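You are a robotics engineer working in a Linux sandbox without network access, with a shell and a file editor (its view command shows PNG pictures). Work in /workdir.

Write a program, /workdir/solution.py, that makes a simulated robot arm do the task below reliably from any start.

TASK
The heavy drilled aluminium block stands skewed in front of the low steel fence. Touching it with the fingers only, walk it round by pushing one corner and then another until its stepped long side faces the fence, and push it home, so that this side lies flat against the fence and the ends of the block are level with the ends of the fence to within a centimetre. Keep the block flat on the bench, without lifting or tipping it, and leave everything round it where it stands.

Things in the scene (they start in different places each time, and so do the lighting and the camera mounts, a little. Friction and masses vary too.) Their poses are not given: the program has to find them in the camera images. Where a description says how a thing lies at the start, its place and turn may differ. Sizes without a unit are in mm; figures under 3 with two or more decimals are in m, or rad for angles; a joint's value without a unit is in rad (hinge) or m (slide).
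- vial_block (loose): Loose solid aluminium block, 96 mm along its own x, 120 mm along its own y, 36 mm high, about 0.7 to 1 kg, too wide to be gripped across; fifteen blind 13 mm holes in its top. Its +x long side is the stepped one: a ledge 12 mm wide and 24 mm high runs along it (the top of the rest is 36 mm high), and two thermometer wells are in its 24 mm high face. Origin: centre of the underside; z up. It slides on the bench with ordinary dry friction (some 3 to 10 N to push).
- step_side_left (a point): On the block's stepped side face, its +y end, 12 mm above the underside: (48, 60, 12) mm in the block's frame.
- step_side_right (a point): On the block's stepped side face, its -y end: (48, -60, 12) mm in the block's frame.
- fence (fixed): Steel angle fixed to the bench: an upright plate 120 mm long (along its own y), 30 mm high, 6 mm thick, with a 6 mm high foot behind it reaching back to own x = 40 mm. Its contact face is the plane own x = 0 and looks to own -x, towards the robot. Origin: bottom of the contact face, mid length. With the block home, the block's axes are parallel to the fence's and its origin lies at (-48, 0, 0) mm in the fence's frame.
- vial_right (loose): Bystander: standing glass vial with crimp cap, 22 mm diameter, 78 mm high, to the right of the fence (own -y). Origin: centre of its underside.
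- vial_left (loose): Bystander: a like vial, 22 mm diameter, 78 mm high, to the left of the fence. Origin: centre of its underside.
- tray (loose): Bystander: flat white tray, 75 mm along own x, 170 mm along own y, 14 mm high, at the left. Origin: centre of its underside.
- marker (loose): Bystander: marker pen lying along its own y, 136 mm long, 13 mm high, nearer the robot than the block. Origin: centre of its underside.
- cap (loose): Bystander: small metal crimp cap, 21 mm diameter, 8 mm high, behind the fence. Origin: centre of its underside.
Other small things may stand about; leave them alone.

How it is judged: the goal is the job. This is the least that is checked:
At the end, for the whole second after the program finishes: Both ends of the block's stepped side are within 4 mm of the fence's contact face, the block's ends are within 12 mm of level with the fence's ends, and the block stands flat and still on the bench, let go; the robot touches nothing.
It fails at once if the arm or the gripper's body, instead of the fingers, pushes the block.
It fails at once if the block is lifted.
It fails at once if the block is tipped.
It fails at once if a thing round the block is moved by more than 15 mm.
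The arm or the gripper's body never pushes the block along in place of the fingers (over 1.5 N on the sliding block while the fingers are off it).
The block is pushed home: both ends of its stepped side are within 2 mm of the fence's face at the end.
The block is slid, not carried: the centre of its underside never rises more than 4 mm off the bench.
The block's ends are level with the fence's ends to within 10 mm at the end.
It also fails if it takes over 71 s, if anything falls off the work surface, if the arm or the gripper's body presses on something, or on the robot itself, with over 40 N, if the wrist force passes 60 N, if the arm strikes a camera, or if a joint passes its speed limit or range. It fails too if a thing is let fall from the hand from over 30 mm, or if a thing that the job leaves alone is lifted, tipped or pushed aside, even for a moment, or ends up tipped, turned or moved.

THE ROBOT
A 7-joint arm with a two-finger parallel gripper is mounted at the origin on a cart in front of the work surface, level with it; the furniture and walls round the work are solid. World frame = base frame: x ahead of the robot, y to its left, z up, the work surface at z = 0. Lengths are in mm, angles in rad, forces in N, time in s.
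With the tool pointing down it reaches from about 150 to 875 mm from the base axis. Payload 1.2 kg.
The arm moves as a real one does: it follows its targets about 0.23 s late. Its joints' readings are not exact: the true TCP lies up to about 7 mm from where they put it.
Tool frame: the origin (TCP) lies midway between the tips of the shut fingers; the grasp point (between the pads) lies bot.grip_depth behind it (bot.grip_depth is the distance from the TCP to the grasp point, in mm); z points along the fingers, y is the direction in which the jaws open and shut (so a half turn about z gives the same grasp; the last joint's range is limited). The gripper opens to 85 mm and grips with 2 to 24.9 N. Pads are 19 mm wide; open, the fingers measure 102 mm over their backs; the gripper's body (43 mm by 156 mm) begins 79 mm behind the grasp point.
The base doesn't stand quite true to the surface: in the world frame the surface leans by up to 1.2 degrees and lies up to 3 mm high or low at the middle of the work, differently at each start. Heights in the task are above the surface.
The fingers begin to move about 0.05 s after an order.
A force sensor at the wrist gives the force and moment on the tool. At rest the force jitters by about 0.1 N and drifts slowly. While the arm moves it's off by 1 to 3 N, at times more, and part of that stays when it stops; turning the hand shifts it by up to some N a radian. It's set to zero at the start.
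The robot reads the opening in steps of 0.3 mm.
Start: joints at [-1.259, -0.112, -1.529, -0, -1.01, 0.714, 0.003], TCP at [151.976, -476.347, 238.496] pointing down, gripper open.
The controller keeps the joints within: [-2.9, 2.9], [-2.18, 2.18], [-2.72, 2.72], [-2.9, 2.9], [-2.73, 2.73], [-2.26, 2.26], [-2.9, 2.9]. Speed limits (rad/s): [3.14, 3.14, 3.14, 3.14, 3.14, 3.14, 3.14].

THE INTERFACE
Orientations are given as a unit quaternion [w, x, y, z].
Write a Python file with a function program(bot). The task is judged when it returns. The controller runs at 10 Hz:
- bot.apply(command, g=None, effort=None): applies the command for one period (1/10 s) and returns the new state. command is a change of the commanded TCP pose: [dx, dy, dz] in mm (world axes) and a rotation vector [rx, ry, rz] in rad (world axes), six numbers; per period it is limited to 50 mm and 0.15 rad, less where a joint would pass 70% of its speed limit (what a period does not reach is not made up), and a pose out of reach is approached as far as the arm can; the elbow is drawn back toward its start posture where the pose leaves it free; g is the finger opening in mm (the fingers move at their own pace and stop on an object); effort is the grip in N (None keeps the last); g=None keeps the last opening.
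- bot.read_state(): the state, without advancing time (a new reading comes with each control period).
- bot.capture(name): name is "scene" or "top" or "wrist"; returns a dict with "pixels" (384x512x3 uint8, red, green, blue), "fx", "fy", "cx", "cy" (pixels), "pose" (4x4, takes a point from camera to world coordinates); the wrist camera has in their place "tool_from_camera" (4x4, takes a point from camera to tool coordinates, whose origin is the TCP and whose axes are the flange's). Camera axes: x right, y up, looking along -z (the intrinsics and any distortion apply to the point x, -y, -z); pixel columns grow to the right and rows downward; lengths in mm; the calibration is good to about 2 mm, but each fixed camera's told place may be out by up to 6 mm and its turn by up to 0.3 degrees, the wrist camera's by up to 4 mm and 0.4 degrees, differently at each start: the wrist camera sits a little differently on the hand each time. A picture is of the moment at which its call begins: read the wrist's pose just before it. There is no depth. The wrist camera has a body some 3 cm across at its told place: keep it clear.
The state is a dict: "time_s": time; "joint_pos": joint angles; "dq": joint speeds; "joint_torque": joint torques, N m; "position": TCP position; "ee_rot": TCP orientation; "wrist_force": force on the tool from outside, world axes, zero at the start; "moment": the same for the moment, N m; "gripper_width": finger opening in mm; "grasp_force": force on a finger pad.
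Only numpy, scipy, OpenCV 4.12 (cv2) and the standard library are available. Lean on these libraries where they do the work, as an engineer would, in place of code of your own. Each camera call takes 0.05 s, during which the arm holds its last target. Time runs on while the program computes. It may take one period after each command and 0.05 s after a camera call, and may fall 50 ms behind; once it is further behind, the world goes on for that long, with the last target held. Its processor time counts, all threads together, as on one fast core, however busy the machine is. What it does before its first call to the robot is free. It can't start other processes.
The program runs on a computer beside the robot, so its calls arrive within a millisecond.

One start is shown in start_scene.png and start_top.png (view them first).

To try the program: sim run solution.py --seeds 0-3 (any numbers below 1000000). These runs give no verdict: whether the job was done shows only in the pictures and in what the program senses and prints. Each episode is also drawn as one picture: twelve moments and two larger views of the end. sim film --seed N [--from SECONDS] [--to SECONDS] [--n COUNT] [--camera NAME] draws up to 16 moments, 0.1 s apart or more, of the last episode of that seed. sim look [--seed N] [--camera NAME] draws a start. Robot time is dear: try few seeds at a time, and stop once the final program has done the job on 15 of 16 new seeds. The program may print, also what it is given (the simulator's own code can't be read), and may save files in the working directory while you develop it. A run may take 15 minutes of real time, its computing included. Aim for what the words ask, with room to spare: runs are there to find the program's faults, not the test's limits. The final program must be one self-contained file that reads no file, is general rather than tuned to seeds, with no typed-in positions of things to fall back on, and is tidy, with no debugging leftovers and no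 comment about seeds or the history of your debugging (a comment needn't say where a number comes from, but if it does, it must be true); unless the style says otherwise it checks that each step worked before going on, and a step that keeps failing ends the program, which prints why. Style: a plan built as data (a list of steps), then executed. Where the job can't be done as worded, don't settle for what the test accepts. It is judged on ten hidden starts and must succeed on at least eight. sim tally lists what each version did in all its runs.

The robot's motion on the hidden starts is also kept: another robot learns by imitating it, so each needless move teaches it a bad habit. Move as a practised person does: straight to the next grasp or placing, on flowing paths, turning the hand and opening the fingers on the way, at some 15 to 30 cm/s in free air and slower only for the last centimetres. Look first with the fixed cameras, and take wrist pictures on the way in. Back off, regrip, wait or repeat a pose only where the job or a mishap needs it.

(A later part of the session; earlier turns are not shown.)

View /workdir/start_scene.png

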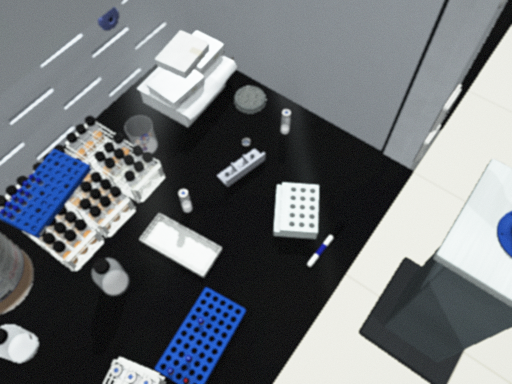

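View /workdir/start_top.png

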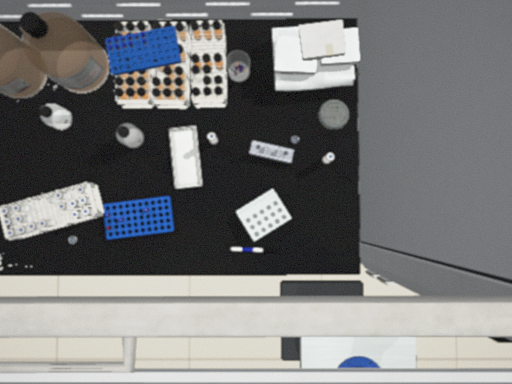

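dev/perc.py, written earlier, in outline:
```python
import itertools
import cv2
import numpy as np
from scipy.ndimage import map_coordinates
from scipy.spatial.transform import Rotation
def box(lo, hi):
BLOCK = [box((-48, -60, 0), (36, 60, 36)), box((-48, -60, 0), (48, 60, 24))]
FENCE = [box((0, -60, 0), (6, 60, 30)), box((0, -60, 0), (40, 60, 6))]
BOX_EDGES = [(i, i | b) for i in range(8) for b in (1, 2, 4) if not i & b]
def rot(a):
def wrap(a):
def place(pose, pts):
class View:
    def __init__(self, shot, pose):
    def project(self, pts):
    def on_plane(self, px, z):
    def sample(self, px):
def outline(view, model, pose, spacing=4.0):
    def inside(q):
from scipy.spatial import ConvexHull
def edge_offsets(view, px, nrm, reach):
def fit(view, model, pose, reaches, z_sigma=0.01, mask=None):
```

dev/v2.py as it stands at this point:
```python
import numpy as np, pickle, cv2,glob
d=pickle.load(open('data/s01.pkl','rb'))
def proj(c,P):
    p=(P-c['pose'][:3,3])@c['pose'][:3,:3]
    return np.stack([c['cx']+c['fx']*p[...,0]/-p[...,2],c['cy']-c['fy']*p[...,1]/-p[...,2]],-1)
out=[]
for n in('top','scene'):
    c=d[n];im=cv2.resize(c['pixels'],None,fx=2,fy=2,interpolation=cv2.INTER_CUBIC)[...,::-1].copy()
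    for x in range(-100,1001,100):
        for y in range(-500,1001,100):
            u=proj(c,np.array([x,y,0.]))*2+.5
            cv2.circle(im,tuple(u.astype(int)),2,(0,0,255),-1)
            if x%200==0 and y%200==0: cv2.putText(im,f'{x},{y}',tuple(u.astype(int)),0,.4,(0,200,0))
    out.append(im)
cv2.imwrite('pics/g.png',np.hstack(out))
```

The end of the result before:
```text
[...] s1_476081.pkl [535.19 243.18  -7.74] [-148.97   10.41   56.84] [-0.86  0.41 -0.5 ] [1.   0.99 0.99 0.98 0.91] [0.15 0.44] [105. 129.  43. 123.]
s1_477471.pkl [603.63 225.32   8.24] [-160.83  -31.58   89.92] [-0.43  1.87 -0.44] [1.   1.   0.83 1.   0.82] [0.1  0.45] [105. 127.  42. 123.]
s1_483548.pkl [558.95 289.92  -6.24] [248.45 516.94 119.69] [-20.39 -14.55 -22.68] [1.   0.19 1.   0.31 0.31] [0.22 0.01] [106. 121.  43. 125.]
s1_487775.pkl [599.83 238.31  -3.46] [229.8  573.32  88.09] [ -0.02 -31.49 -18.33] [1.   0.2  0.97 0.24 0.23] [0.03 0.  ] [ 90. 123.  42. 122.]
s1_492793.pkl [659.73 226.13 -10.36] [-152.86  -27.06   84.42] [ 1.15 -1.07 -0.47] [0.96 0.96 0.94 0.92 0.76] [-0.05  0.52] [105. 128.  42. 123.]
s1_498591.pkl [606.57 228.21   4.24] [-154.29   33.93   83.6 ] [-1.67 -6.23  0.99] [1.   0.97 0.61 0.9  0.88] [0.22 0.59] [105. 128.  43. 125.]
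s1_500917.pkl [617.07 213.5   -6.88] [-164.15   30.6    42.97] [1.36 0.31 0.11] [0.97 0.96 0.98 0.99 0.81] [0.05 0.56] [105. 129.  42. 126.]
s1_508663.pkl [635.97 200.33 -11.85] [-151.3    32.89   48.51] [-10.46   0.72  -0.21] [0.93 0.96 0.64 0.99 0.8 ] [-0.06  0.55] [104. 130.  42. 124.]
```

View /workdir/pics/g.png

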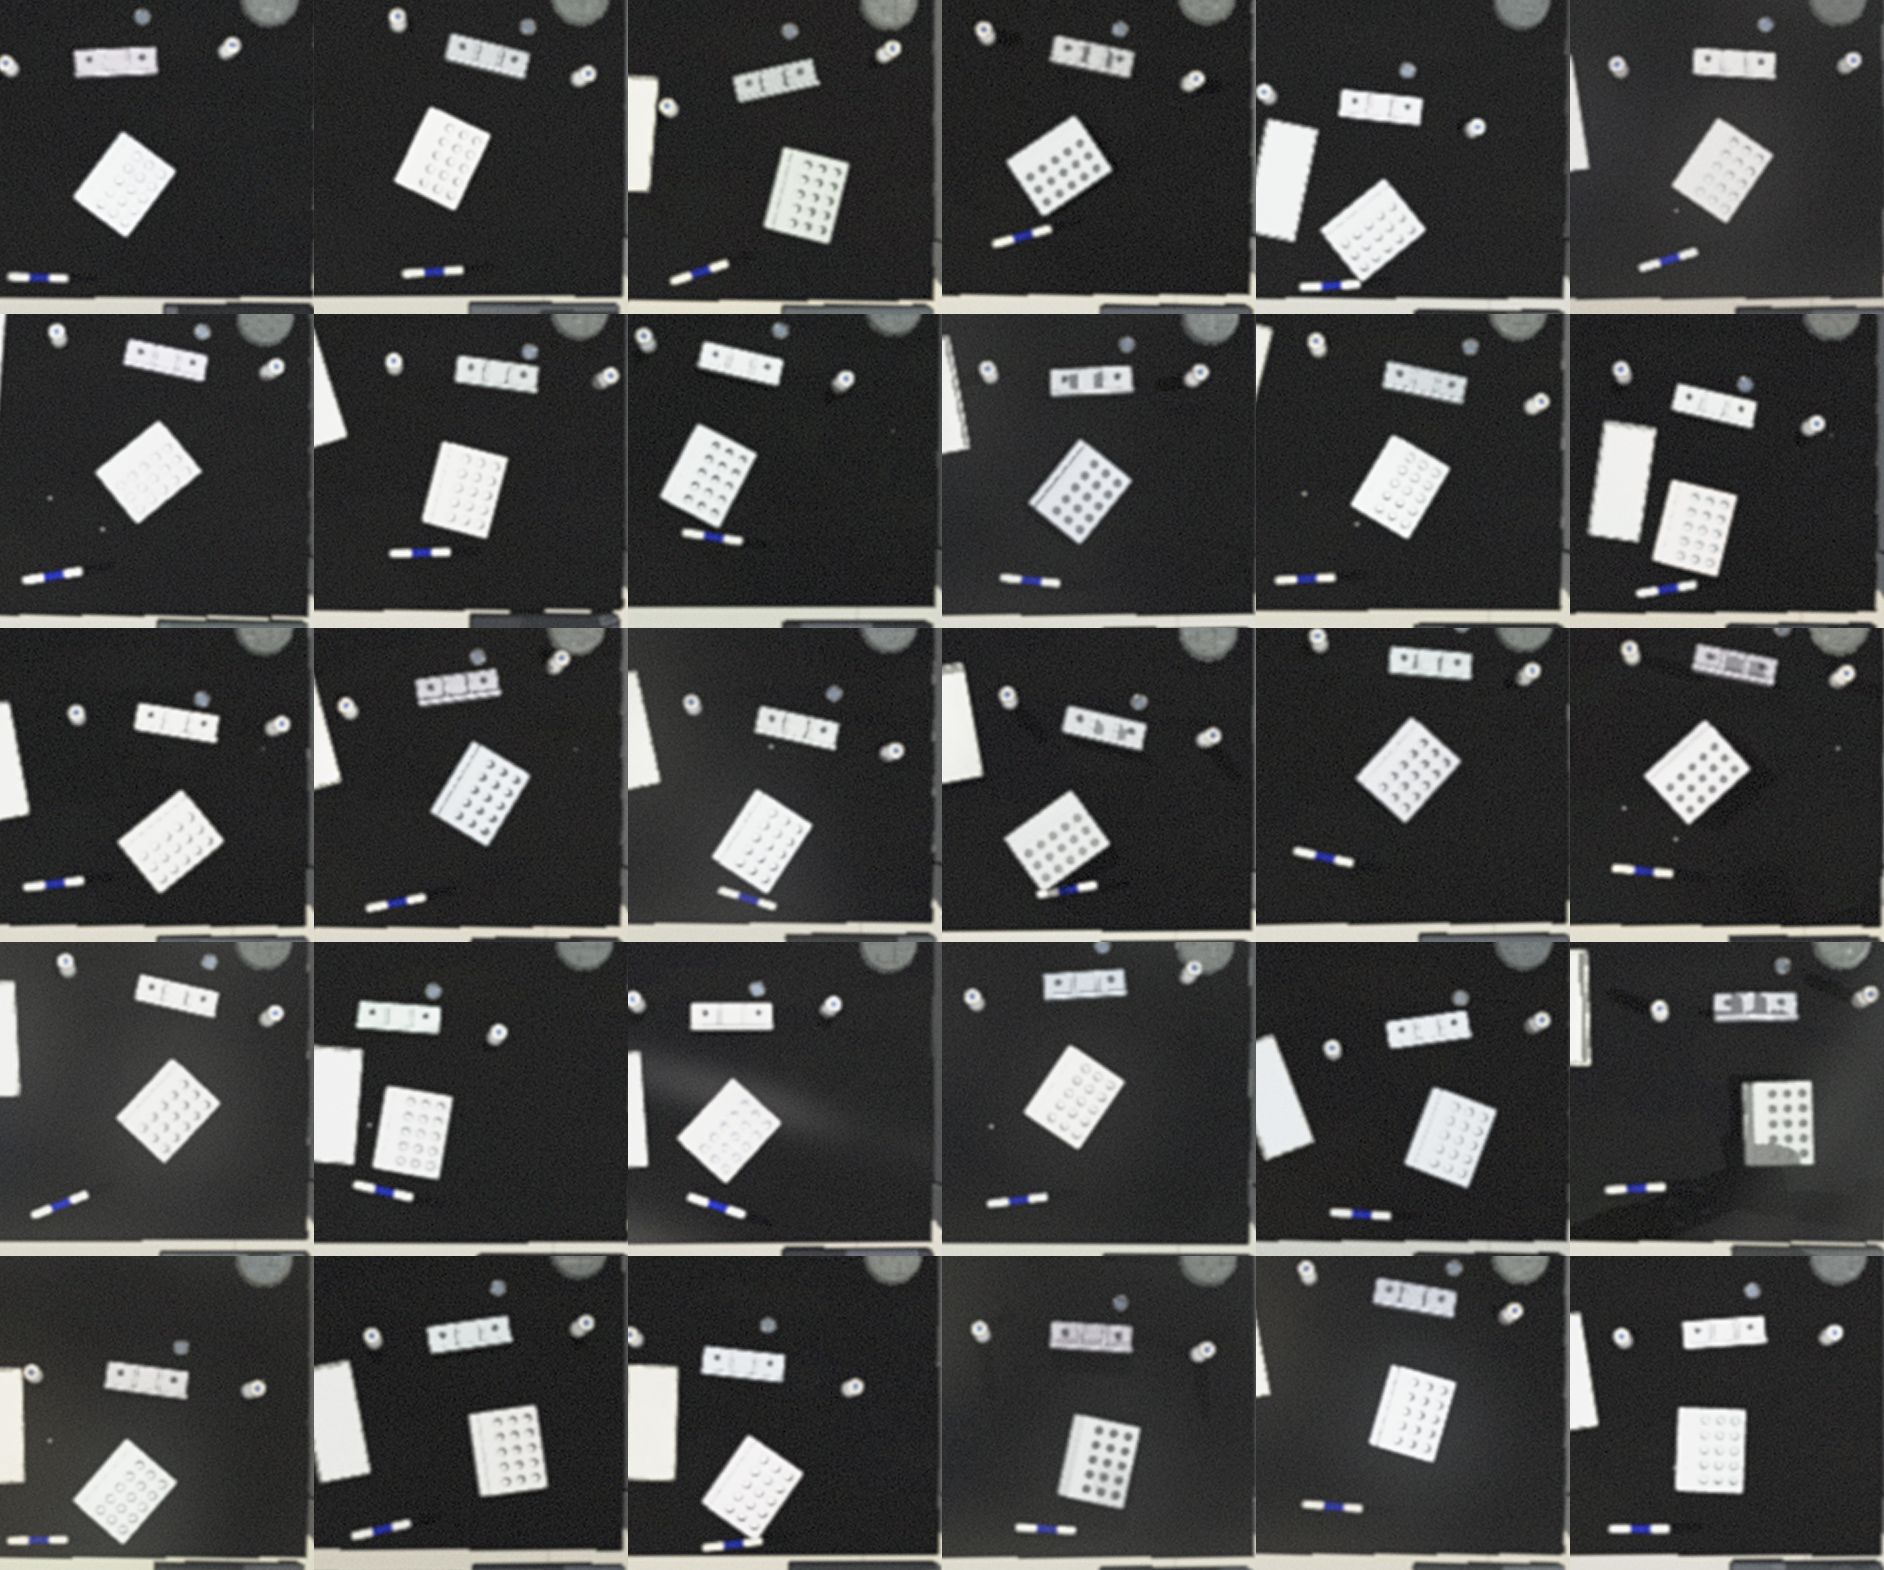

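```bash
cd /workdir; cat > dev/v5.py <<'E'
import numpy as np, pickle, cv2,glob
L=[]
for f in sorted(glob.glob('data/s*.pkl'))[:12]:
    d=pickle.load(open(f,'rb')); im=d['wrist']['pixels']
    L.append(cv2.resize(np.hstack([im[220:300,140:200],im[220:300,305:365]]),None,fx=4,fy=4,interpolation=cv2.INTER_NEAREST))
log,pics=pickle.load(open('data/ex.pkl','rb'))
for i in (0,1,4,7):
    im=pics[i]['wrist']['pixels']; im=(255*(im/255.)**.6).astype('u1')
    L.append(cv2.resize(np.hstack([im[220:300,140:200],im[220:300,305:365]]) if i<7 else im[220:300,195:315],None,fx=4,fy=4,interpolation=cv2.INTER_NEAREST))
cv2.imwrite('pics/g.png',np.vstack([np.hstack(L[i:i+4]) for i in range(0,16,4)])[...,::-1])
c=d['wrist'];T=c['tool_from_camera']
for P in ([-9.5,42.35,0],[9.5,42.35,0],[-9.5,51,0],[-9.5,-42.35,0],[9.5,-42.35,0],[-9.5,-42.35,-23],[9.5,-42.35,-23],[-5,-42.35,0]):
    p=(np.array(P)-T[:3,3])@T[:3,:3]; print(P,c['cx']+c['fx']*p[0]/-p[2],c['cy']-c['fy']*p[1]/-p[2])
E
python3 dev/v5.py
```

View /workdir/pics/g.png

```text
[-9.5, 42.35, 0] 180.8218624563052 231.40443200757093
[9.5, 42.35, 0] 183.267975730984 258.6270444527621
[-9.5, 51, 0] 166.62119769845435 231.39898161446706
[-9.5, -42.35, 0] 319.86121813721445 231.4577970547916
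[9.5, -42.35, 0] 317.58352066635575 258.6764961093324
[-9.5, -42.35, -23] 329.9173074118851 251.2574472641084
[9.5, -42.35, -23] 326.9182173858412 281.65216261269944
[-5, -42.35, 0] 319.3074047695941 238.07591889867183
```

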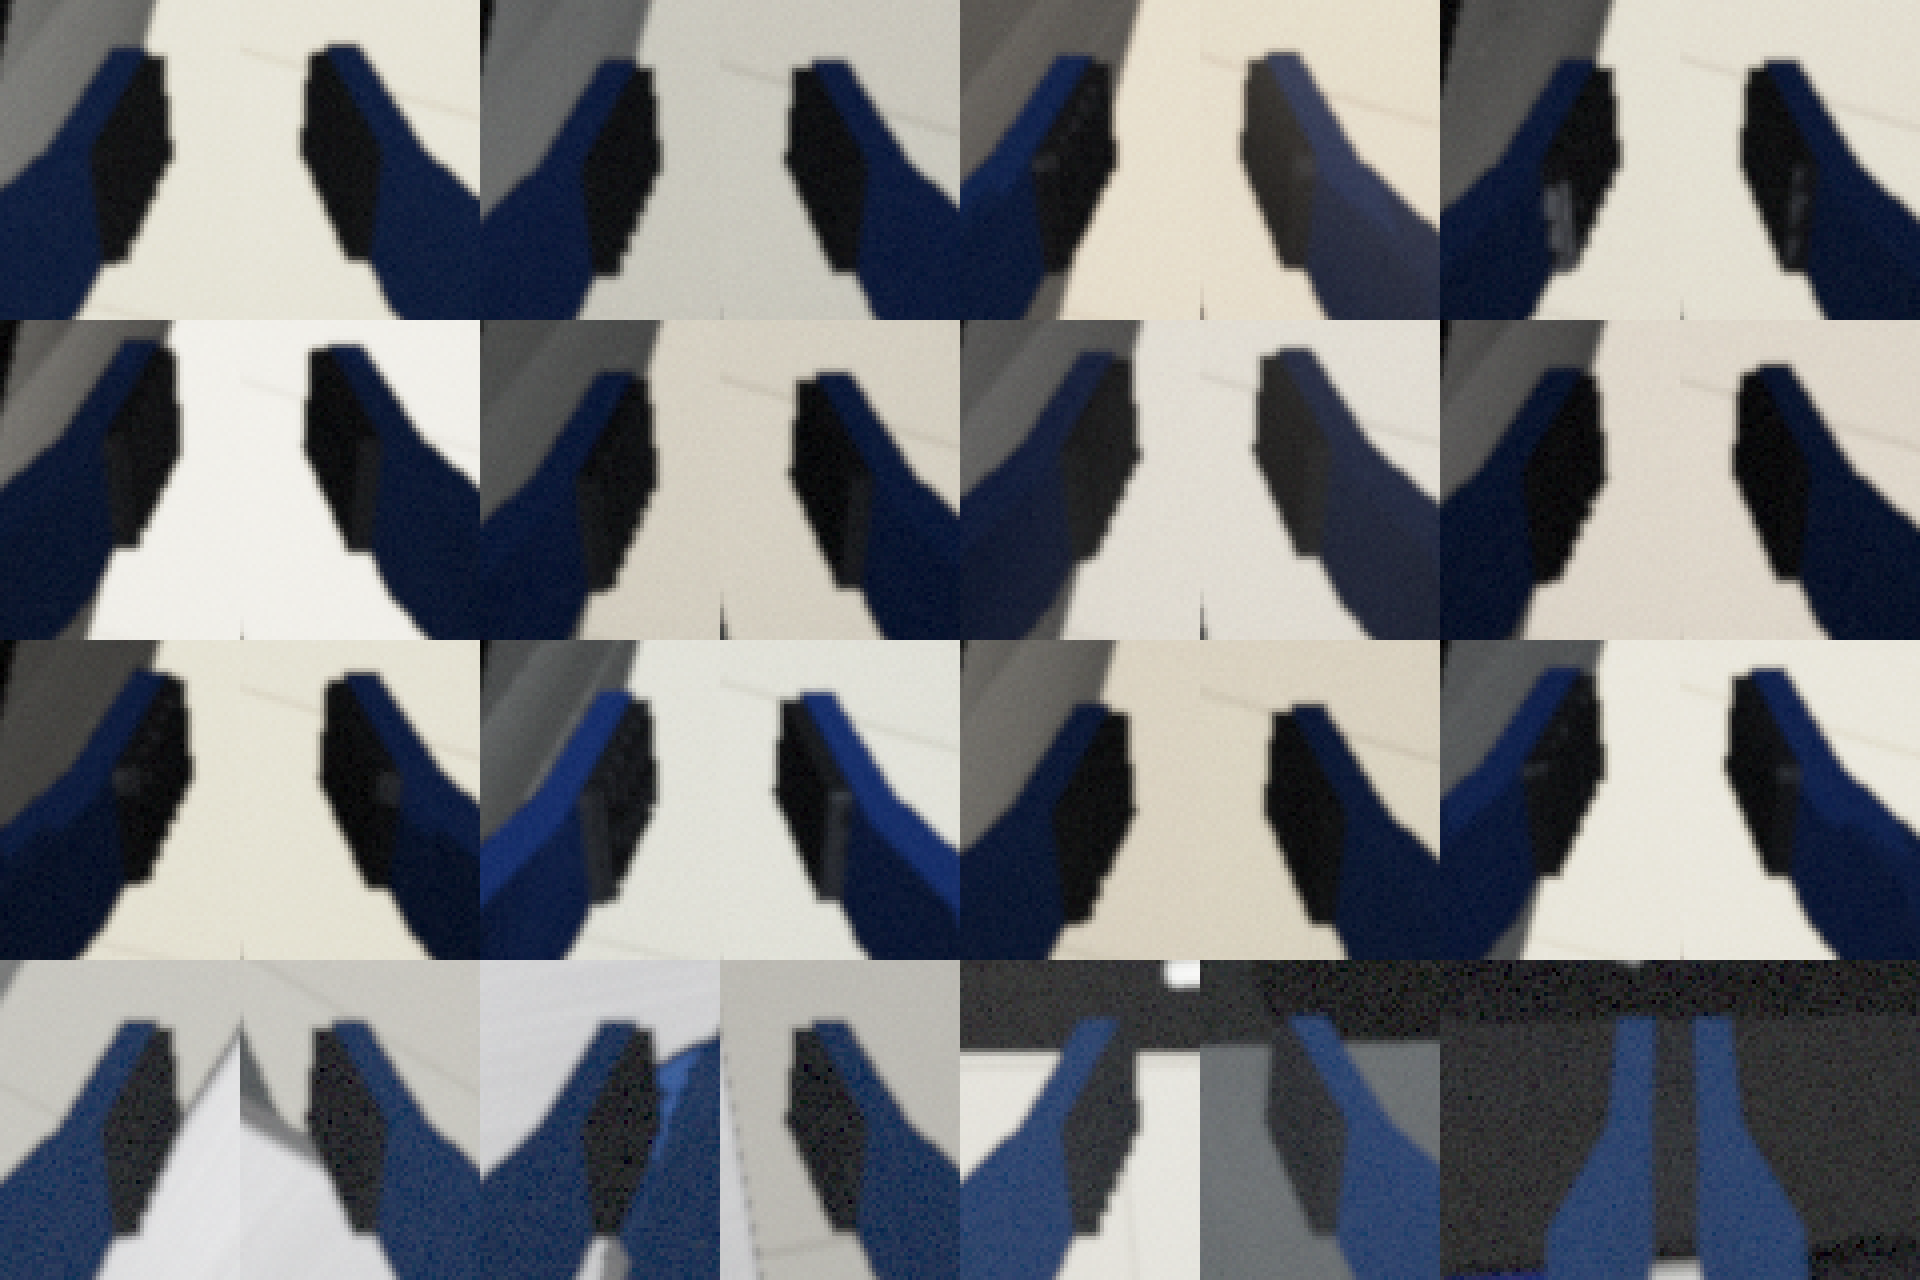

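```bash
cd /workdir; cat >> dev/perc.py <<'E'

def wrist_mount(shot, opening):
    mount = shot["tool_from_camera"].copy()
    t = np.linspace(0, 1, 8)[:, None]
    pts, along, out = [], [], []
    for side in (1, -1):
        y = side * opening / 2
        for a, b, o in (((-7, y, 0), (7, y, 0), (0, -side, 0)),
                        ((9.5, y, -3), (9.5, y, -19), (0, -side, 0)),
                        ((-10.5, y + 4 * side, 0), (-10.5, y + 7 * side, 0), (-1, 0, 0))):
            a, b = np.array(a), np.array(b)
            pts.append(a + t * (b - a)); along.append(0 * t + (b - a) / 100); out.append(0 * t + o)
    pts, along, out = map(np.vstack, (pts, along, out))
    for reach in (7, 4, 2, 2):
        view = View(shot, mount)
        px = view.project(pts)
        tan = view.project(pts + along) - px
        nrm = tan[:, ::-1] * [1, -1] / np.linalg.norm(tan, axis=1, keepdims=True)
        nrm *= -np.sign(((view.project(pts + out) - px) * nrm).sum(1))[:, None]
        off, ok = edge_offsets(view, px, nrm, reach)
        J = np.stack([((view.project(pts - d) - px) * nrm).sum(1) for d in np.eye(3)], 1)
        x = least_squares(lambda x: (J @ x - off)[ok], np.zeros(3), loss="soft_l1", f_scale=0.3).x
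        mount[:3, 3] += x
    return mount, ok.mean(), (J@x-off)
from scipy.optimize import least_squares
def tool_pose(s):
    T=np.eye(4);T[:3,:3]=Rotation.from_quat(s['ee_rot'],scalar_first=True).as_matrix();T[:3,3]=s['position'];return T
E
cat > dev/t2.py <<'E'
import sys,pickle,glob,time; sys.path.insert(0,'dev')
from perc import *
np.set_printoptions(precision=2,suppress=True,linewidth=200)
A=[]
for f in sorted(glob.glob('data/s*.pkl')):
    d=pickle.load(open(f,'rb'))
    m,ok,r=wrist_mount(d['wrist'],d['state']['gripper_width'])
    A.append(m[:3,3]-d['wrist']['tool_from_camera'][:3,3]); print(A[-1],ok,np.median(r.reshape(6,8),1),d['state']['position'],d['state']['gripper_width'])
print(np.mean(A,0),np.std(A,0))
log,pics=pickle.load(open('data/ex.pkl','rb'))
d=pickle.load(open('data/s01.pkl','rb'))
m=wrist_mount(d['wrist'],d['state']['gripper_width'])[0]
print(fit(View(d['top'],d['top']['pose']),BLOCK,[503,268,1.12,0],(4,2,2)))
for mm in (d['wrist']['tool_from_camera'],m):
  for p in pics[4:]:
    t=time.process_time()
    r=fit(View(p['wrist'],tool_pose(p['state'])@mm),BLOCK,[503,268,1.12,0],(20,8,3,2),z_sigma=10)
    print(r[0]*[1,1,57.3,1],np.array(r[1:]),time.process_time()-t)
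print(np.array([s['position'] for s in log[:20]]))
E
OMP_NUM_THREADS=1 python3 dev/t2.py
```

```text
[1.35 0.45 3.9 ] 1.0 [ 0.34 -0.51 -0.74  0.34 -1.14  0.13] [ 153.87 -472.62  233.79] 84.693
[-1.38  1.54  3.44] 1.0 [ 0.41 -0.88 -0.12  0.46 -1.38 -0.15] [ 154.03 -474.11  236.17] 84.693
[-0.58 -2.28  2.43] 1.0 [ 0.44 -0.64 -0.97  0.39 -0.84  0.09] [ 150.73 -473.55  233.79] 84.693
[-2.17  1.01  1.79] 1.0 [ 0.44 -1.09 -0.08  0.34 -0.88 -0.24] [ 153.59 -472.71  233.81] 84.693
[3.78 1.41 0.54] 1.0 [ 0.42 -0.87  0.06  0.28 -0.88 -1.2 ] [ 153.97 -473.93  236.16] 84.693
[0.91 1.6  5.19] 1.0 [ 0.46 -0.79 -0.01  0.44 -1.18 -0.23] [ 150.75 -473.6   233.81] 84.693
[ 1.63  0.47 -1.09] 1.0 [ 0.41 -0.51 -1.21  0.45 -0.94  0.12] [ 151.25 -475.05  236.21] 84.693
[ 1.07 -0.62  3.27] 1.0 [ 0.37 -0.73 -0.89  0.51 -0.95  0.1 ] [ 152.5  -473.03  233.81] 84.693
[2.97 3.4  2.56] 1.0 [ 0.38 -1.18 -0.13  0.35 -0.87 -0.34] [ 152.62 -472.99  233.78] 84.693
[-1.32  0.43  0.73] 1.0 [ 0.33 -0.51 -0.07  0.36 -1.16 -0.23] [ 154.14 -474.22  236.16] 84.693
[-1.31  0.98  4.93] 1.0 [ 0.35 -0.86 -0.18  0.4  -0.87 -0.14] [ 152.59 -473.04  233.79] 84.693
[ 2.64 -1.25  0.79] 1.0 [ 0.47 -1.06 -0.12  0.39 -0.97 -0.21] [ 154.15 -474.13  236.15] 84.693
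[2.52 0.08 4.72] 1.0 [ 0.31 -0.63  0.11  0.53 -0.91 -1.15] [ 153.73 -472.91  233.84] 84.693
[-1.05  1.26  2.49] 1.0 [ 0.33 -0.7  -0.16  0.38 -1.19 -0.17] [ 153.59 -472.78  233.76] 84.693
[ 0.05 -1.61  2.14] 1.0 [ 0.44 -1.01 -0.03  0.37 -0.69 -0.53] [ 153.7  -472.61  233.77] 84.693
[-1.97  1.71  0.96] 1.0 [ 0.38 -0.59  0.07  0.33 -0.56 -1.2 ] [ 153.62 -472.77  233.76] 84.693
[1.42 2.91 0.85] 1.0 [ 0.35 -0.87  0.01  0.44 -0.79 -0.3 ] [ 153.7  -472.6   233.77] 84.693
[0.21 0.8  5.42] 1.0 [ 0.52 -0.91  0.16  0.43 -0.8  -1.09] [ 153.83 -474.33  236.2 ] 84.693
[ 1.28 -3.23  4.45] 1.0 [ 0.4  -1.02 -0.07  0.48 -0.99 -0.23] [ 154.13 -474.1   236.19] 84.693
[-1.02 -0.21  3.95] 1.0 [ 0.38 -0.69  0.03  0.43 -0.63 -1.13] [ 149.71 -473.99  233.79] 84.693
[ 4.04 -2.63  0.97] 1.0 [ 0.4  -0.67 -0.07  0.61 -1.14 -0.25] [ 152.97 -474.44  236.17] 84.693
[-1.84 -0.42  3.77] 1.0 [ 0.42 -0.87 -0.08  0.63 -0.63 -0.22] [ 150.72 -473.64  233.77] 84.693
[-0.16 -0.84  3.07] 1.0 [ 0.45 -1.35 -0.15  0.43 -0.79 -0.27] [ 150.74 -473.57  233.76] 84.693
[0.71 0.55 3.43] 1.0 [ 0.46 -0.81 -0.11  0.37 -1.23 -0.22] [ 154.09 -474.25  236.2 ] 84.693
[ 3.37 -0.16  4.69] 1.0 [ 0.4  -1.15 -0.04  0.4  -0.79 -0.38] [ 152.44 -473.07  233.85] 84.693
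[1.05 2.04 2.69] 1.0 [ 0.43 -0.58 -0.08  0.42 -0.77 -0.21] [ 150.79 -473.64  233.82] 84.693
[-1.26  0.81  4.02] 1.0 [ 0.28 -0.47 -0.79  0.43 -1.28  0.13] [ 151.25 -475.13  236.19] 84.693
[-0.72 -2.15  2.52] 1.0 [ 0.39 -0.75 -0.7   0.46 -1.15  0.09] [ 150.79 -473.58  233.75] 84.693
[-1.6  -2.15  0.28] 1.0 [ 0.36 -0.78 -0.12  0.48 -1.16 -0.17] [ 151.16 -475.06  236.2 ] 84.693
[-0.5   1.    1.06] 1.0 [ 0.37 -1.05 -0.09  0.46 -1.16 -0.24] [ 150.77 -473.62  233.77] 84.693
[0.9  2.48 3.72] 1.0 [ 0.52 -0.86 -0.08  0.47 -0.9  -0.25] [ 151.21 -475.06  236.21] 84.693
[2.49 0.66 3.08] 1.0 [ 0.38 -1.01  0.1   0.35 -0.96 -1.3 ] [ 150.78 -473.69  233.8 ] 84.693
[0.48 0.25 2.71] [1.77 1.61 1.62]
(array([503.03, 268.61,   1.12,   0.  ]), np.float64(1.0), np.float64(0.6536936070643179), np.float64(0.2539268812799056))
[500.15 271.39  64.68  11.18] [1.   0.1  0.22] 0.010768359999999921
[500.84 271.    64.74   9.76] [0.98 0.06 0.12] 0.010560362999999962
[500.26 270.7   64.61   8.61] [0.79 0.07 0.22] 0.010849244999999952
[500.27 270.68  64.59   8.68] [0.8  0.08 0.23] 0.011257711000000059
[502.39 270.7   64.7    7.36] [0.93 0.06 0.16] 0.012253033000000135
[501.54 272.91  64.68   7.83] [1.   0.1  0.22] 0.01261861799999986
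[502.25 272.53  64.73   6.36] [0.98 0.05 0.12] 0.01227936400000007
[501.68 272.23  64.61   5.2 ] [0.79 0.07 0.21] 0.010565743000000127
[501.68 272.21  64.59   5.25] [0.8  0.07 0.23] 0.010956745999999962
[501.5  272.55  64.73   3.93] [0.94 0.06 0.17] 0.011352645999999966
[[ 154.08 -474.18  236.28]
 [ 152.53 -470.51  238.71]
 [ 149.01 -458.12  239.79]
 [ 151.06 -440.99  240.61]
 [ 152.2  -422.83  241.31]
 [ 152.29 -404.3   241.86]
 [ 151.68 -385.81  242.3 ]
 [ 151.49 -367.09  242.74]
 [ 151.22 -348.34  243.13]
 [ 150.88 -329.59  243.5 ]
 [ 150.56 -310.85  243.93]
 [ 150.19 -291.96  244.24]
 [ 149.56 -272.78  244.64]
 [ 149.12 -260.57  244.78]
 [ 148.69 -255.45  244.  ]
 [ 148.35 -253.44  243.16]
 [ 148.11 -252.6   242.66]
 [ 147.96 -252.32  242.38]
 [ 147.98 -252.27  242.21]
 [ 146.24 -248.38  242.17]]
```

```bash
cd /workdir; cat > dev/pushx.py <<'E'
exec(open('/workdir/dev/perc.py').read())
import pickle
np.set_printoptions(precision=1,suppress=True,linewidth=200)
def program(bot):
    s=bot.read_state(); w=bot.capture('wrist'); t=bot.capture('top'); top=View(t,t['pose'])
    mount=wrist_mount(w,s['gripper_width'])[0]; mount[:3,3]-=[.5,.25,2.7]
    B=list(blobs(top)); b=min(B,key=lambda b:abs(b[3]-104)+abs(b[4]-128))
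    K=fit(top,BLOCK,[b[0],b[1],wrap(2*(b[2]-1.1))/2+1.1,0],(4,2,1.5))[0]
    cmd=np.array([151.976,-476.347,238.496,-1.262]); log=[]
    def step(q,g=None):
        nonlocal cmd
        d=q-cmd; cmd=np.array(q,float); return bot.apply([*d[:3],0,0,d[3]],g)
    def go(q,n,g=None):
        a=cmd.copy()
        for i in range(n): step(a+(np.array(q)-a)*(i+1)/n,g)
    def look(re,tag):
        nonlocal K
        s=bot.read_state(); w=bot.capture('wrist')
        r=fit(View(w,tool_pose(s)@mount),BLOCK,K,re,z_sigma=5); K=r[0]
        log.append((tag,K.copy(),s,cmd.copy(),w))
        return s,r
    go([170,-150,240,-.4],14);go([180,0,240,.6],6);go([220,150,220,.6],6,0)
    c=place(K,np.array([22,85,100.]))
    go([*c,0],12);go(cmd,3);print(look((20,8,3,2),'a')[1])
    c=place(K,np.array([22,80,23.])); go([*c,0],8);go(cmd,3);print(look((8,3,2),'a')[1])
    for phi,n in ((0,12),(30,7),(50,6),(-25,6)):
        for i in range(n):
            d=rot(K[2]-np.pi/2-np.radians(phi))@[4,0]
            step(cmd+[*d,0,0]); s,r=look((10,4,2),phi)
            print(phi,K*[1,1,57.3,1],round(r[1],2),rot(-K[2])@(s['position'][:2]-K[:2]),s['position']-cmd[:3],rot(-K[2])@s['wrist_force'][:2],s['wrist_force'][2].round(1))
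    go(cmd+[*(rot(K[2])@[0,12]),0,0],3); go(cmd,4); s,r=look((10,4,2),'b'); f0=s['wrist_force'][2]
    go([*cmd[:2],K[3]+8,0],3)
    for i in range(25):
        s=step(cmd-[0,0,.7,0])
        if s['wrist_force'][2]-f0>4: break
    s,r=look((4,2),'t'); print('touch',s['position'][2],cmd[2],K[3],s['wrist_force'][2]-f0)
    pickle.dump((mount,log),open('/workdir/data/p_%d.pkl'%(t['pose'][0,3]*1000),'wb'))
E
sim run dev/pushx.py --seeds 0,9
```

```text
seed 0: ran (13.15 s)
  peaks (forces smoothed over 0.04 s; joint_speed as a share of its limit): {'wrist_N': 15.65, 'joint_speed': 0.43}
  printed:
    (array([501.9, 272.8,   1.1,   6.8]), np.float64(0.9803921568627451), np.float64(0.0638144122212042), np.float64(0.14326086670720833))
    (array([501.6, 272.4,   1.1,   5.7]), np.float64(0.8545454545454545), np.float64(-0.02227616344478051), np.float64(0.16283254919862367))
    0 [501.5 272.3  64.9   5.6] 0.85 [23.  79.7] [-3.5  1.7  0.6] [-1.5  1.7] -0.2
    0 [501.7 272.4  64.8   5.7] 0.85 [21.9 78.2] [-6.   1.9 -0.8] [-1.5  1.9] 0.0
    0 [501.7 272.3  64.8   5.8] 0.88 [20.5 75.4] [-7.7  1.1 -2.4] [-1.4  1.6] -0.3
    0 [501.8 272.2  64.7   5.8] 0.93 [21.2 72.2] [-7.9  2.  -1.5] [-0.6  3. ] -1.0
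    0 [504.3 270.2  64.5   5.7] 0.93 [21.2 72.2] [-8.8  2.  -1.5] [-0.6  3.4] -2.1
    0 [508.2 267.7  63.    5.6] 0.93 [20.9 72.3] [-7.5  2.4 -0.9] [-1.5  3.2] -1.9
    0 [511.9 265.2  61.7   5.6] 0.89 [20.6 72.3] [-6.3  2.8 -0.4] [-1.2  3. ] -1.9
    0 [515.1 262.8  60.6   5.5] 0.88 [20.3 72.4] [-5.8  3.  -0.1] [-1.6  3.3] -1.9
    0 [518.2 260.4  59.9   5.6] 0.85 [20.1 72.4] [-5.7  3.1 -0. ] [-0.7  2.8] -1.7
    0 [521.2 257.9  59.1   5.6] 0.85 [20.  72.4] [-5.5  3.2  0. ] [-1.  3.] -1.9
    0 [524.1 255.3  58.3   5.6] 0.87 [19.8 72.5] [-5.4  3.2  0. ] [-1.2  3.3] -1.9
    0 [526.9 252.9  57.5   5.5] 0.86 [19.5 72.5] [-5.4  3.4  0. ] [-1.   3.2] -1.5
    30 [529.8 250.3  56.8   5.6] 0.85 [19.3 72.5] [-3.8  4.9  0. ] [-1.3  2.7] -2.2
    30 [532.3 247.4  56.6   5.5] 0.85 [19.2 72.6] [-3.   5.6  0.1] [-1.1  2.8] -2.1
    30 [534.7 244.3  56.9   5.5] 0.85 [19.2 72.6] [-2.6  5.8  0.1] [-0.6  2.8] -2.1
    30 [537.1 241.2  57.3   5.5] 0.85 [19.4 72.5] [-2.3  6.   0.1] [-0.7  3.1] -1.9
    30 [539.4 238.   57.8   5.4] 0.87 [19.6 72.5] [-2.3  6.   0.1] [-0.5  3. ] -1.5
    30 [541.8 234.9  58.2   5.4] 0.88 [19.5 72.5] [-2.2  6.1  0. ] [-0.5  3. ] -1.7
    30 [544.1 231.7  58.8   5.3] 0.87 [19.8 72.4] [-2.1  6.1 -0. ] [-0.9  3.2] -1.6
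    50 [546.5 228.6  59.2   5.2] 0.89 [19.7 72.5] [-0.7  6.6  0.4] [-1.4  3. ] -1.2
    50 [548.4 225.5  60.3   5.2] 0.89 [19.8 72.5] [-0.4  6.6  0.4] [-0.5  2.8] -1.5
    50 [550.1 222.6  61.7   5.3] 0.94 [20.1 72.4] [-0.5  6.5  0.4] [-1.1  2.7] -1.6
    50 [551.7 219.9  63.2   5.2] 0.94 [20.4 72.3] [-0.9  6.4  0.3] [-0.3  2.7] -1.3
    50 [553.4 217.3  64.9   5.3] 0.97 [20.6 72.2] [-1.3  6.2  0.2] [-1.   3.4] -1.1
    50 [555.2 214.6  66.4   5.4] 0.95 [21. 72.] [-1.6  6.1  0.2] [-0.7  3.4] -0.9
    -25 [557.1 211.9  67.9   5.3] 0.94 [21.3 71.9] [-4.7  2.2  0.1] [-0.6  3.3] -0.5
    -25 [558.7 210.1  68.6   5.3] 0.92 [21.5 71.8] [-7.5 -0.4 -0. ] [-0.4  3.5] 0.6
    -25 [561.  208.9  68.    5.3] 0.93 [21.5 71.8] [-8.7 -1.4 -0.1] [-1.4  3.9] 0.9
    -25 [564.8 207.5  65.7   5.3] 0.94 [20.9 72. ] [-7.3 -1.1 -0.1] [-1.8  3.4] 0.7
    -25 [565.5 207.2  65.3   5.1] 0.95 [20.9 71.9] [-10.3  -1.1  -0.2] [-2.9  7.4] 4.4
    -25 [565.5 207.2  65.3   5.1] 0.91 [20.9 71.9] [-14.1  -1.1  -0.2] [-4.5 10.5] 7.0
    touch 15.202173979213391 8.20686676706309 5.015342619337085 4.443297078712247
seed 9: ran (14.15 s)
  peaks (forces smoothed over 0.04 s; joint_speed as a share of its limit): {'wrist_N': 9.99, 'joint_speed': 0.44}
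  printed:
    (array([445.6, 171.7,   1.7,   7.2]), np.float64(0.8541666666666666), np.float64(0.06584416336314593), np.float64(0.07291856361886687))
    (array([445.1, 171.9,   1.7,   6.6]), np.float64(0.7291666666666666), np.float64(0.0055834372489561674), np.float64(0.0641322205262321))
    0 [445.1 171.9  98.2   6.7] 0.73 [21.5 79.3] [-3.7 -0.8  0.6] [0.4 0.3] -0.3
    0 [445.1 171.9  98.2   6.6] 0.73 [21.5 79.1] [-7.5 -1.2 -1.7] [0.5 0.3] -0.2
    0 [445.1 172.   98.2   6.5] 0.75 [22.5 76.1] [-8.6 -0.4 -2.1] [0.4 0.1] -0.5
    0 [445.1 172.   98.3   6.4] 0.76 [22.4 71.4] [-7.9 -0.4 -1. ] [1.7 0.8] -0.6
    0 [448.5 171.5  97.5   6.5] 0.76 [22.1 71.4] [-8.3 -0.9 -1. ] [0.9 0.9] -1.2
    0 [452.8 170.6  96.4   6.4] 0.77 [21.8 71.3] [-7.5 -1.  -0.7] [0.9 1.2] -1.7
    0 [457.1 170.   95.2   6.4] 0.77 [21.5 71.2] [-6.7 -0.9 -0.4] [0.8 1.5] -1.6
    0 [460.8 169.3  94.    6.3] 0.77 [21.2 71.1] [-6.5 -0.7 -0.2] [1.2 1. ] -1.3
    0 [464.5 168.6  92.8   6.3] 0.78 [20.9 70.9] [-6.4 -0.6 -0. ] [0.8 1. ] -1.6
    0 [468.1 167.8  91.7   6.3] 0.78 [20.6 70.9] [-6.3 -0.4 -0. ] [0.8 1.5] -1.3
    0 [471.6 167.   90.6   6.2] 0.78 [20.4 70.7] [-6.3 -0.2  0. ] [0.8 2. ] -1.2
    0 [475.2 166.1  89.6   6.2] 0.79 [20.2 70.6] [-6.3 -0.   0. ] [0.4 1.3] -1.6
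    30 [478.6 165.1  88.5   6.2] 0.78 [20.  70.5] [-5.8  2.   0. ] [1.  1.4] -1.6
    30 [482.1 163.6  88.    6.1] 0.78 [19.9 70.5] [-5.5  3.1  0. ] [1.2 1.5] -1.1
    30 [485.6 161.8  88.1   6.1] 0.78 [19.9 70.4] [-5.3  3.4  0.1] [1.1 1.5] -1.2
    30 [489.2 159.9  88.3   6.1] 0.78 [19.9 70.5] [-5.3  3.5  0.1] [1.3 1.3] -1.1
    30 [492.7 158.1  88.5   6. ] 0.78 [20.  70.5] [-5.3  3.4  0. ] [1.3 1.3] -1.6
    30 [496.2 156.2  88.8   6. ] 0.78 [20.  70.5] [-5.4  3.3  0. ] [0.9 1.1] -1.7
    30 [499.7 154.4  89.1   6. ] 0.78 [20.1 70.6] [-5.4  3.3 -0. ] [1.  1.6] -1.4
    50 [503.2 152.6  89.3   6. ] 0.79 [20.1 70.6] [-4.5  4.3 -0. ] [1.1 1.7] -1.4
    50 [506.4 150.6  89.9   5.9] 0.78 [20.1 70.6] [-4.1  4.8  0. ] [1.2 1.7] -1.0
    50 [509.5 148.7  90.8   5.9] 0.78 [20.2 70.7] [-4.   5.   0.1] [1.7 1.6] -1.2
    50 [512.6 146.8  91.9   5.9] 0.78 [20.5 70.8] [-4.   4.9  0.1] [1.6 1.3] -0.9
    50 [515.6 144.9  93.    5.9] 0.78 [20.6 71. ] [-4.1  4.8  0.1] [1.4 1.3] -1.4
    50 [518.6 143.   94.1   5.9] 0.77 [20.9 71.1] [-4.3  4.7  0. ] [1.3 1.6] -0.9
    -25 [521.6 141.3  95.2   5.8] 0.77 [21.1 71.1] [-5.1 -0.1 -0. ] [0.9 1.4] -0.6
    -25 [524.5 140.5  95.    5.8] 0.77 [21.1 71.2] [-5.7 -2.6 -0. ] [1.1 1.6] -0.8
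    -25 [527.7 140.2  93.6   5.8] 0.77 [20.8 71. ] [-5.4 -3.5 -0. ] [0.4 1.2] -0.9
    -25 [530.7 140.   92.1   5.7] 0.78 [20.6 70.9] [-5.3 -4.  -0.1] [0.4 1.4] -0.9
    -25 [533.5 140.   90.2   5.8] 0.78 [20.2 70.7] [-5.3 -3.8 -0.1] [0.4 1.1] -0.9
    -25 [535.9 140.1  88.2   5.7] 0.77 [19.8 70.5] [-5.5 -3.4 -0.1] [0.7 1.3] -1.5
    touch 4.634136297932415 1.8965025782962563 5.539659000472235 5.775640982176274
seed 0 drawn, picture: /workdir/pics/film_35_0.png
seed 9 drawn, picture: /workdir/pics/film_35_9.png
2 run
```

```bash
cd /workdir; cat > dev/t3.py <<'E'
import sys,pickle,glob,time; sys.path.insert(0,'dev')
from perc import *
np.set_printoptions(precision=2,suppress=True,linewidth=200)
ims=[]
for f in sorted(glob.glob('data/p_*.pkl')):
    m,log=pickle.load(open(f,'rb'))
    K=np.array([l[1] for l in log if not isinstance(l[0],str)])[5:-2]
    P=np.array([l[2]['position'][:2] for l in log if not isinstance(l[0],str)])[5:-2]
    rows=[]
    for i in range(len(K)-1):
        th=(K[i,2]+K[i+1,2])/2; v=rot(-th)@(K[i+1,:2]-K[i,:2]); w=K[i+1,2]-K[i,2]
        e=P[i]+[10,-8.5 if th<np.pi/2 else 8.5]; r=rot(-K[i,2])@(e-K[i,:2])
        rows.append([*v,w,*r])
    a=np.array(rows); 
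    def res(x):
        r=a[:,3:]-[x[1],0]; v=a[:,:2]+np.c_[0*a[:,2],a[:,2]*x[1]]
        return (r[:,0]*v[:,1]-r[:,1]*v[:,0])/x[0]**2-a[:,2]
    o=least_squares(res,[50,0]); print(o.x); print(np.c_[a*[1,1,57.3,1,1],o.fun*57.3])
    ims.append(np.hstack([log[i][4]['pixels'] for i in (1,15,-3)]))
cv2.imwrite('pics/g.png',np.vstack(ims)[...,::-1])
E
python3 dev/t3.py
```

View /workdir/pics/g.png

```text
[61.15 -6.78]
[[-1.08 -4.21 -1.23 29.16 60.4  -0.01]
 [-0.98 -3.66 -1.19 29.07 60.45  0.17]
 [-0.93 -3.61 -1.13 28.97 60.5   0.08]
 [-0.89 -3.55 -1.15 28.92 60.54  0.1 ]
 [-0.92 -3.52 -1.08 28.84 60.61  0.08]
 [-0.89 -3.52 -1.06 28.82 60.63  0.04]
 [-0.96 -3.49 -1.05 11.79 60.57  0.98]
 [-1.4  -3.51 -0.47 11.75 60.29  0.78]
 [-1.63 -3.6   0.02 11.74 60.17  0.46]
 [-1.75 -3.6   0.2  11.72 60.17  0.39]
 [-1.78 -3.54  0.28 11.7  60.23  0.35]
 [-1.8  -3.55  0.26 11.72 60.28  0.39]
 [-1.77 -3.53  0.29 11.7  60.36  0.34]
 [-1.73 -3.56  0.25 11.72 60.42  0.34]
 [-1.93 -3.25  0.59 11.69 60.51  0.26]
 [-1.94 -3.09  0.89 28.64 60.66 -0.82]
 [-1.99 -2.97  1.1  28.58 60.63 -0.93]
 [-2.04 -2.94  1.07 28.63 60.56 -0.85]
 [-2.05 -2.92  1.1  28.62 60.53 -0.85]
 [-1.96 -2.83  1.1  28.63 60.51 -0.89]
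 [-0.98 -2.81 -0.2  28.65 60.42 -0.4 ]
 [-0.58 -3.16 -1.38 28.68 60.47  0.28]
 [-0.4  -3.03 -1.51 28.69 60.51  0.33]]
[46.42  0.15]
[[-0.44 -4.43 -1.36 17.9  59.53 -0.04]
 [-0.61 -3.99 -1.06 17.9  59.51  0.14]
 [-0.56 -3.82 -0.77 17.83 59.53 -0.14]
 [-0.61 -3.85 -0.75 17.82 59.48 -0.1 ]
 [-0.7  -3.81 -0.82 17.84 59.48  0.13]
 [-0.58 -3.75 -0.76 17.78 59.5  -0.07]
 [-0.57 -3.79 -0.72 17.71 59.53 -0.15]
 [-1.08 -3.67 -0.23 17.7  59.52  0.22]
 [-1.26 -3.74  0.27 17.59 59.54 -0.01]
 [-1.36 -3.69  0.42 17.54 59.56  0.03]
 [-1.44 -3.63  0.57 17.63 59.51  0.03]
 [-1.36 -3.67  0.4  17.69 59.48  0.04]
 [-1.5  -3.61  0.59 17.56 59.51  0.11]
 [-1.45 -3.7   0.33 17.69 59.45  0.24]
 [-1.66 -3.18  1.11 17.52 59.54  0.06]
 [-1.69 -2.94  1.42 17.42 59.57 -0.1 ]
 [-1.71 -2.71  1.55 17.34 59.57 -0.08]
 [-1.62 -2.64  1.62 17.29 59.57 -0.25]
 [-1.66 -2.72  1.57 17.18 59.49 -0.16]
 [-1.76 -2.78  1.44 17.17 59.47  0.09]
 [-1.07 -2.15  0.7  17.22 59.48  0.02]
 [-0.34 -2.6  -0.58 17.22 59.43 -0.06]
 [ 0.3  -4.08 -2.32 17.33 59.36 -0.03]]
```

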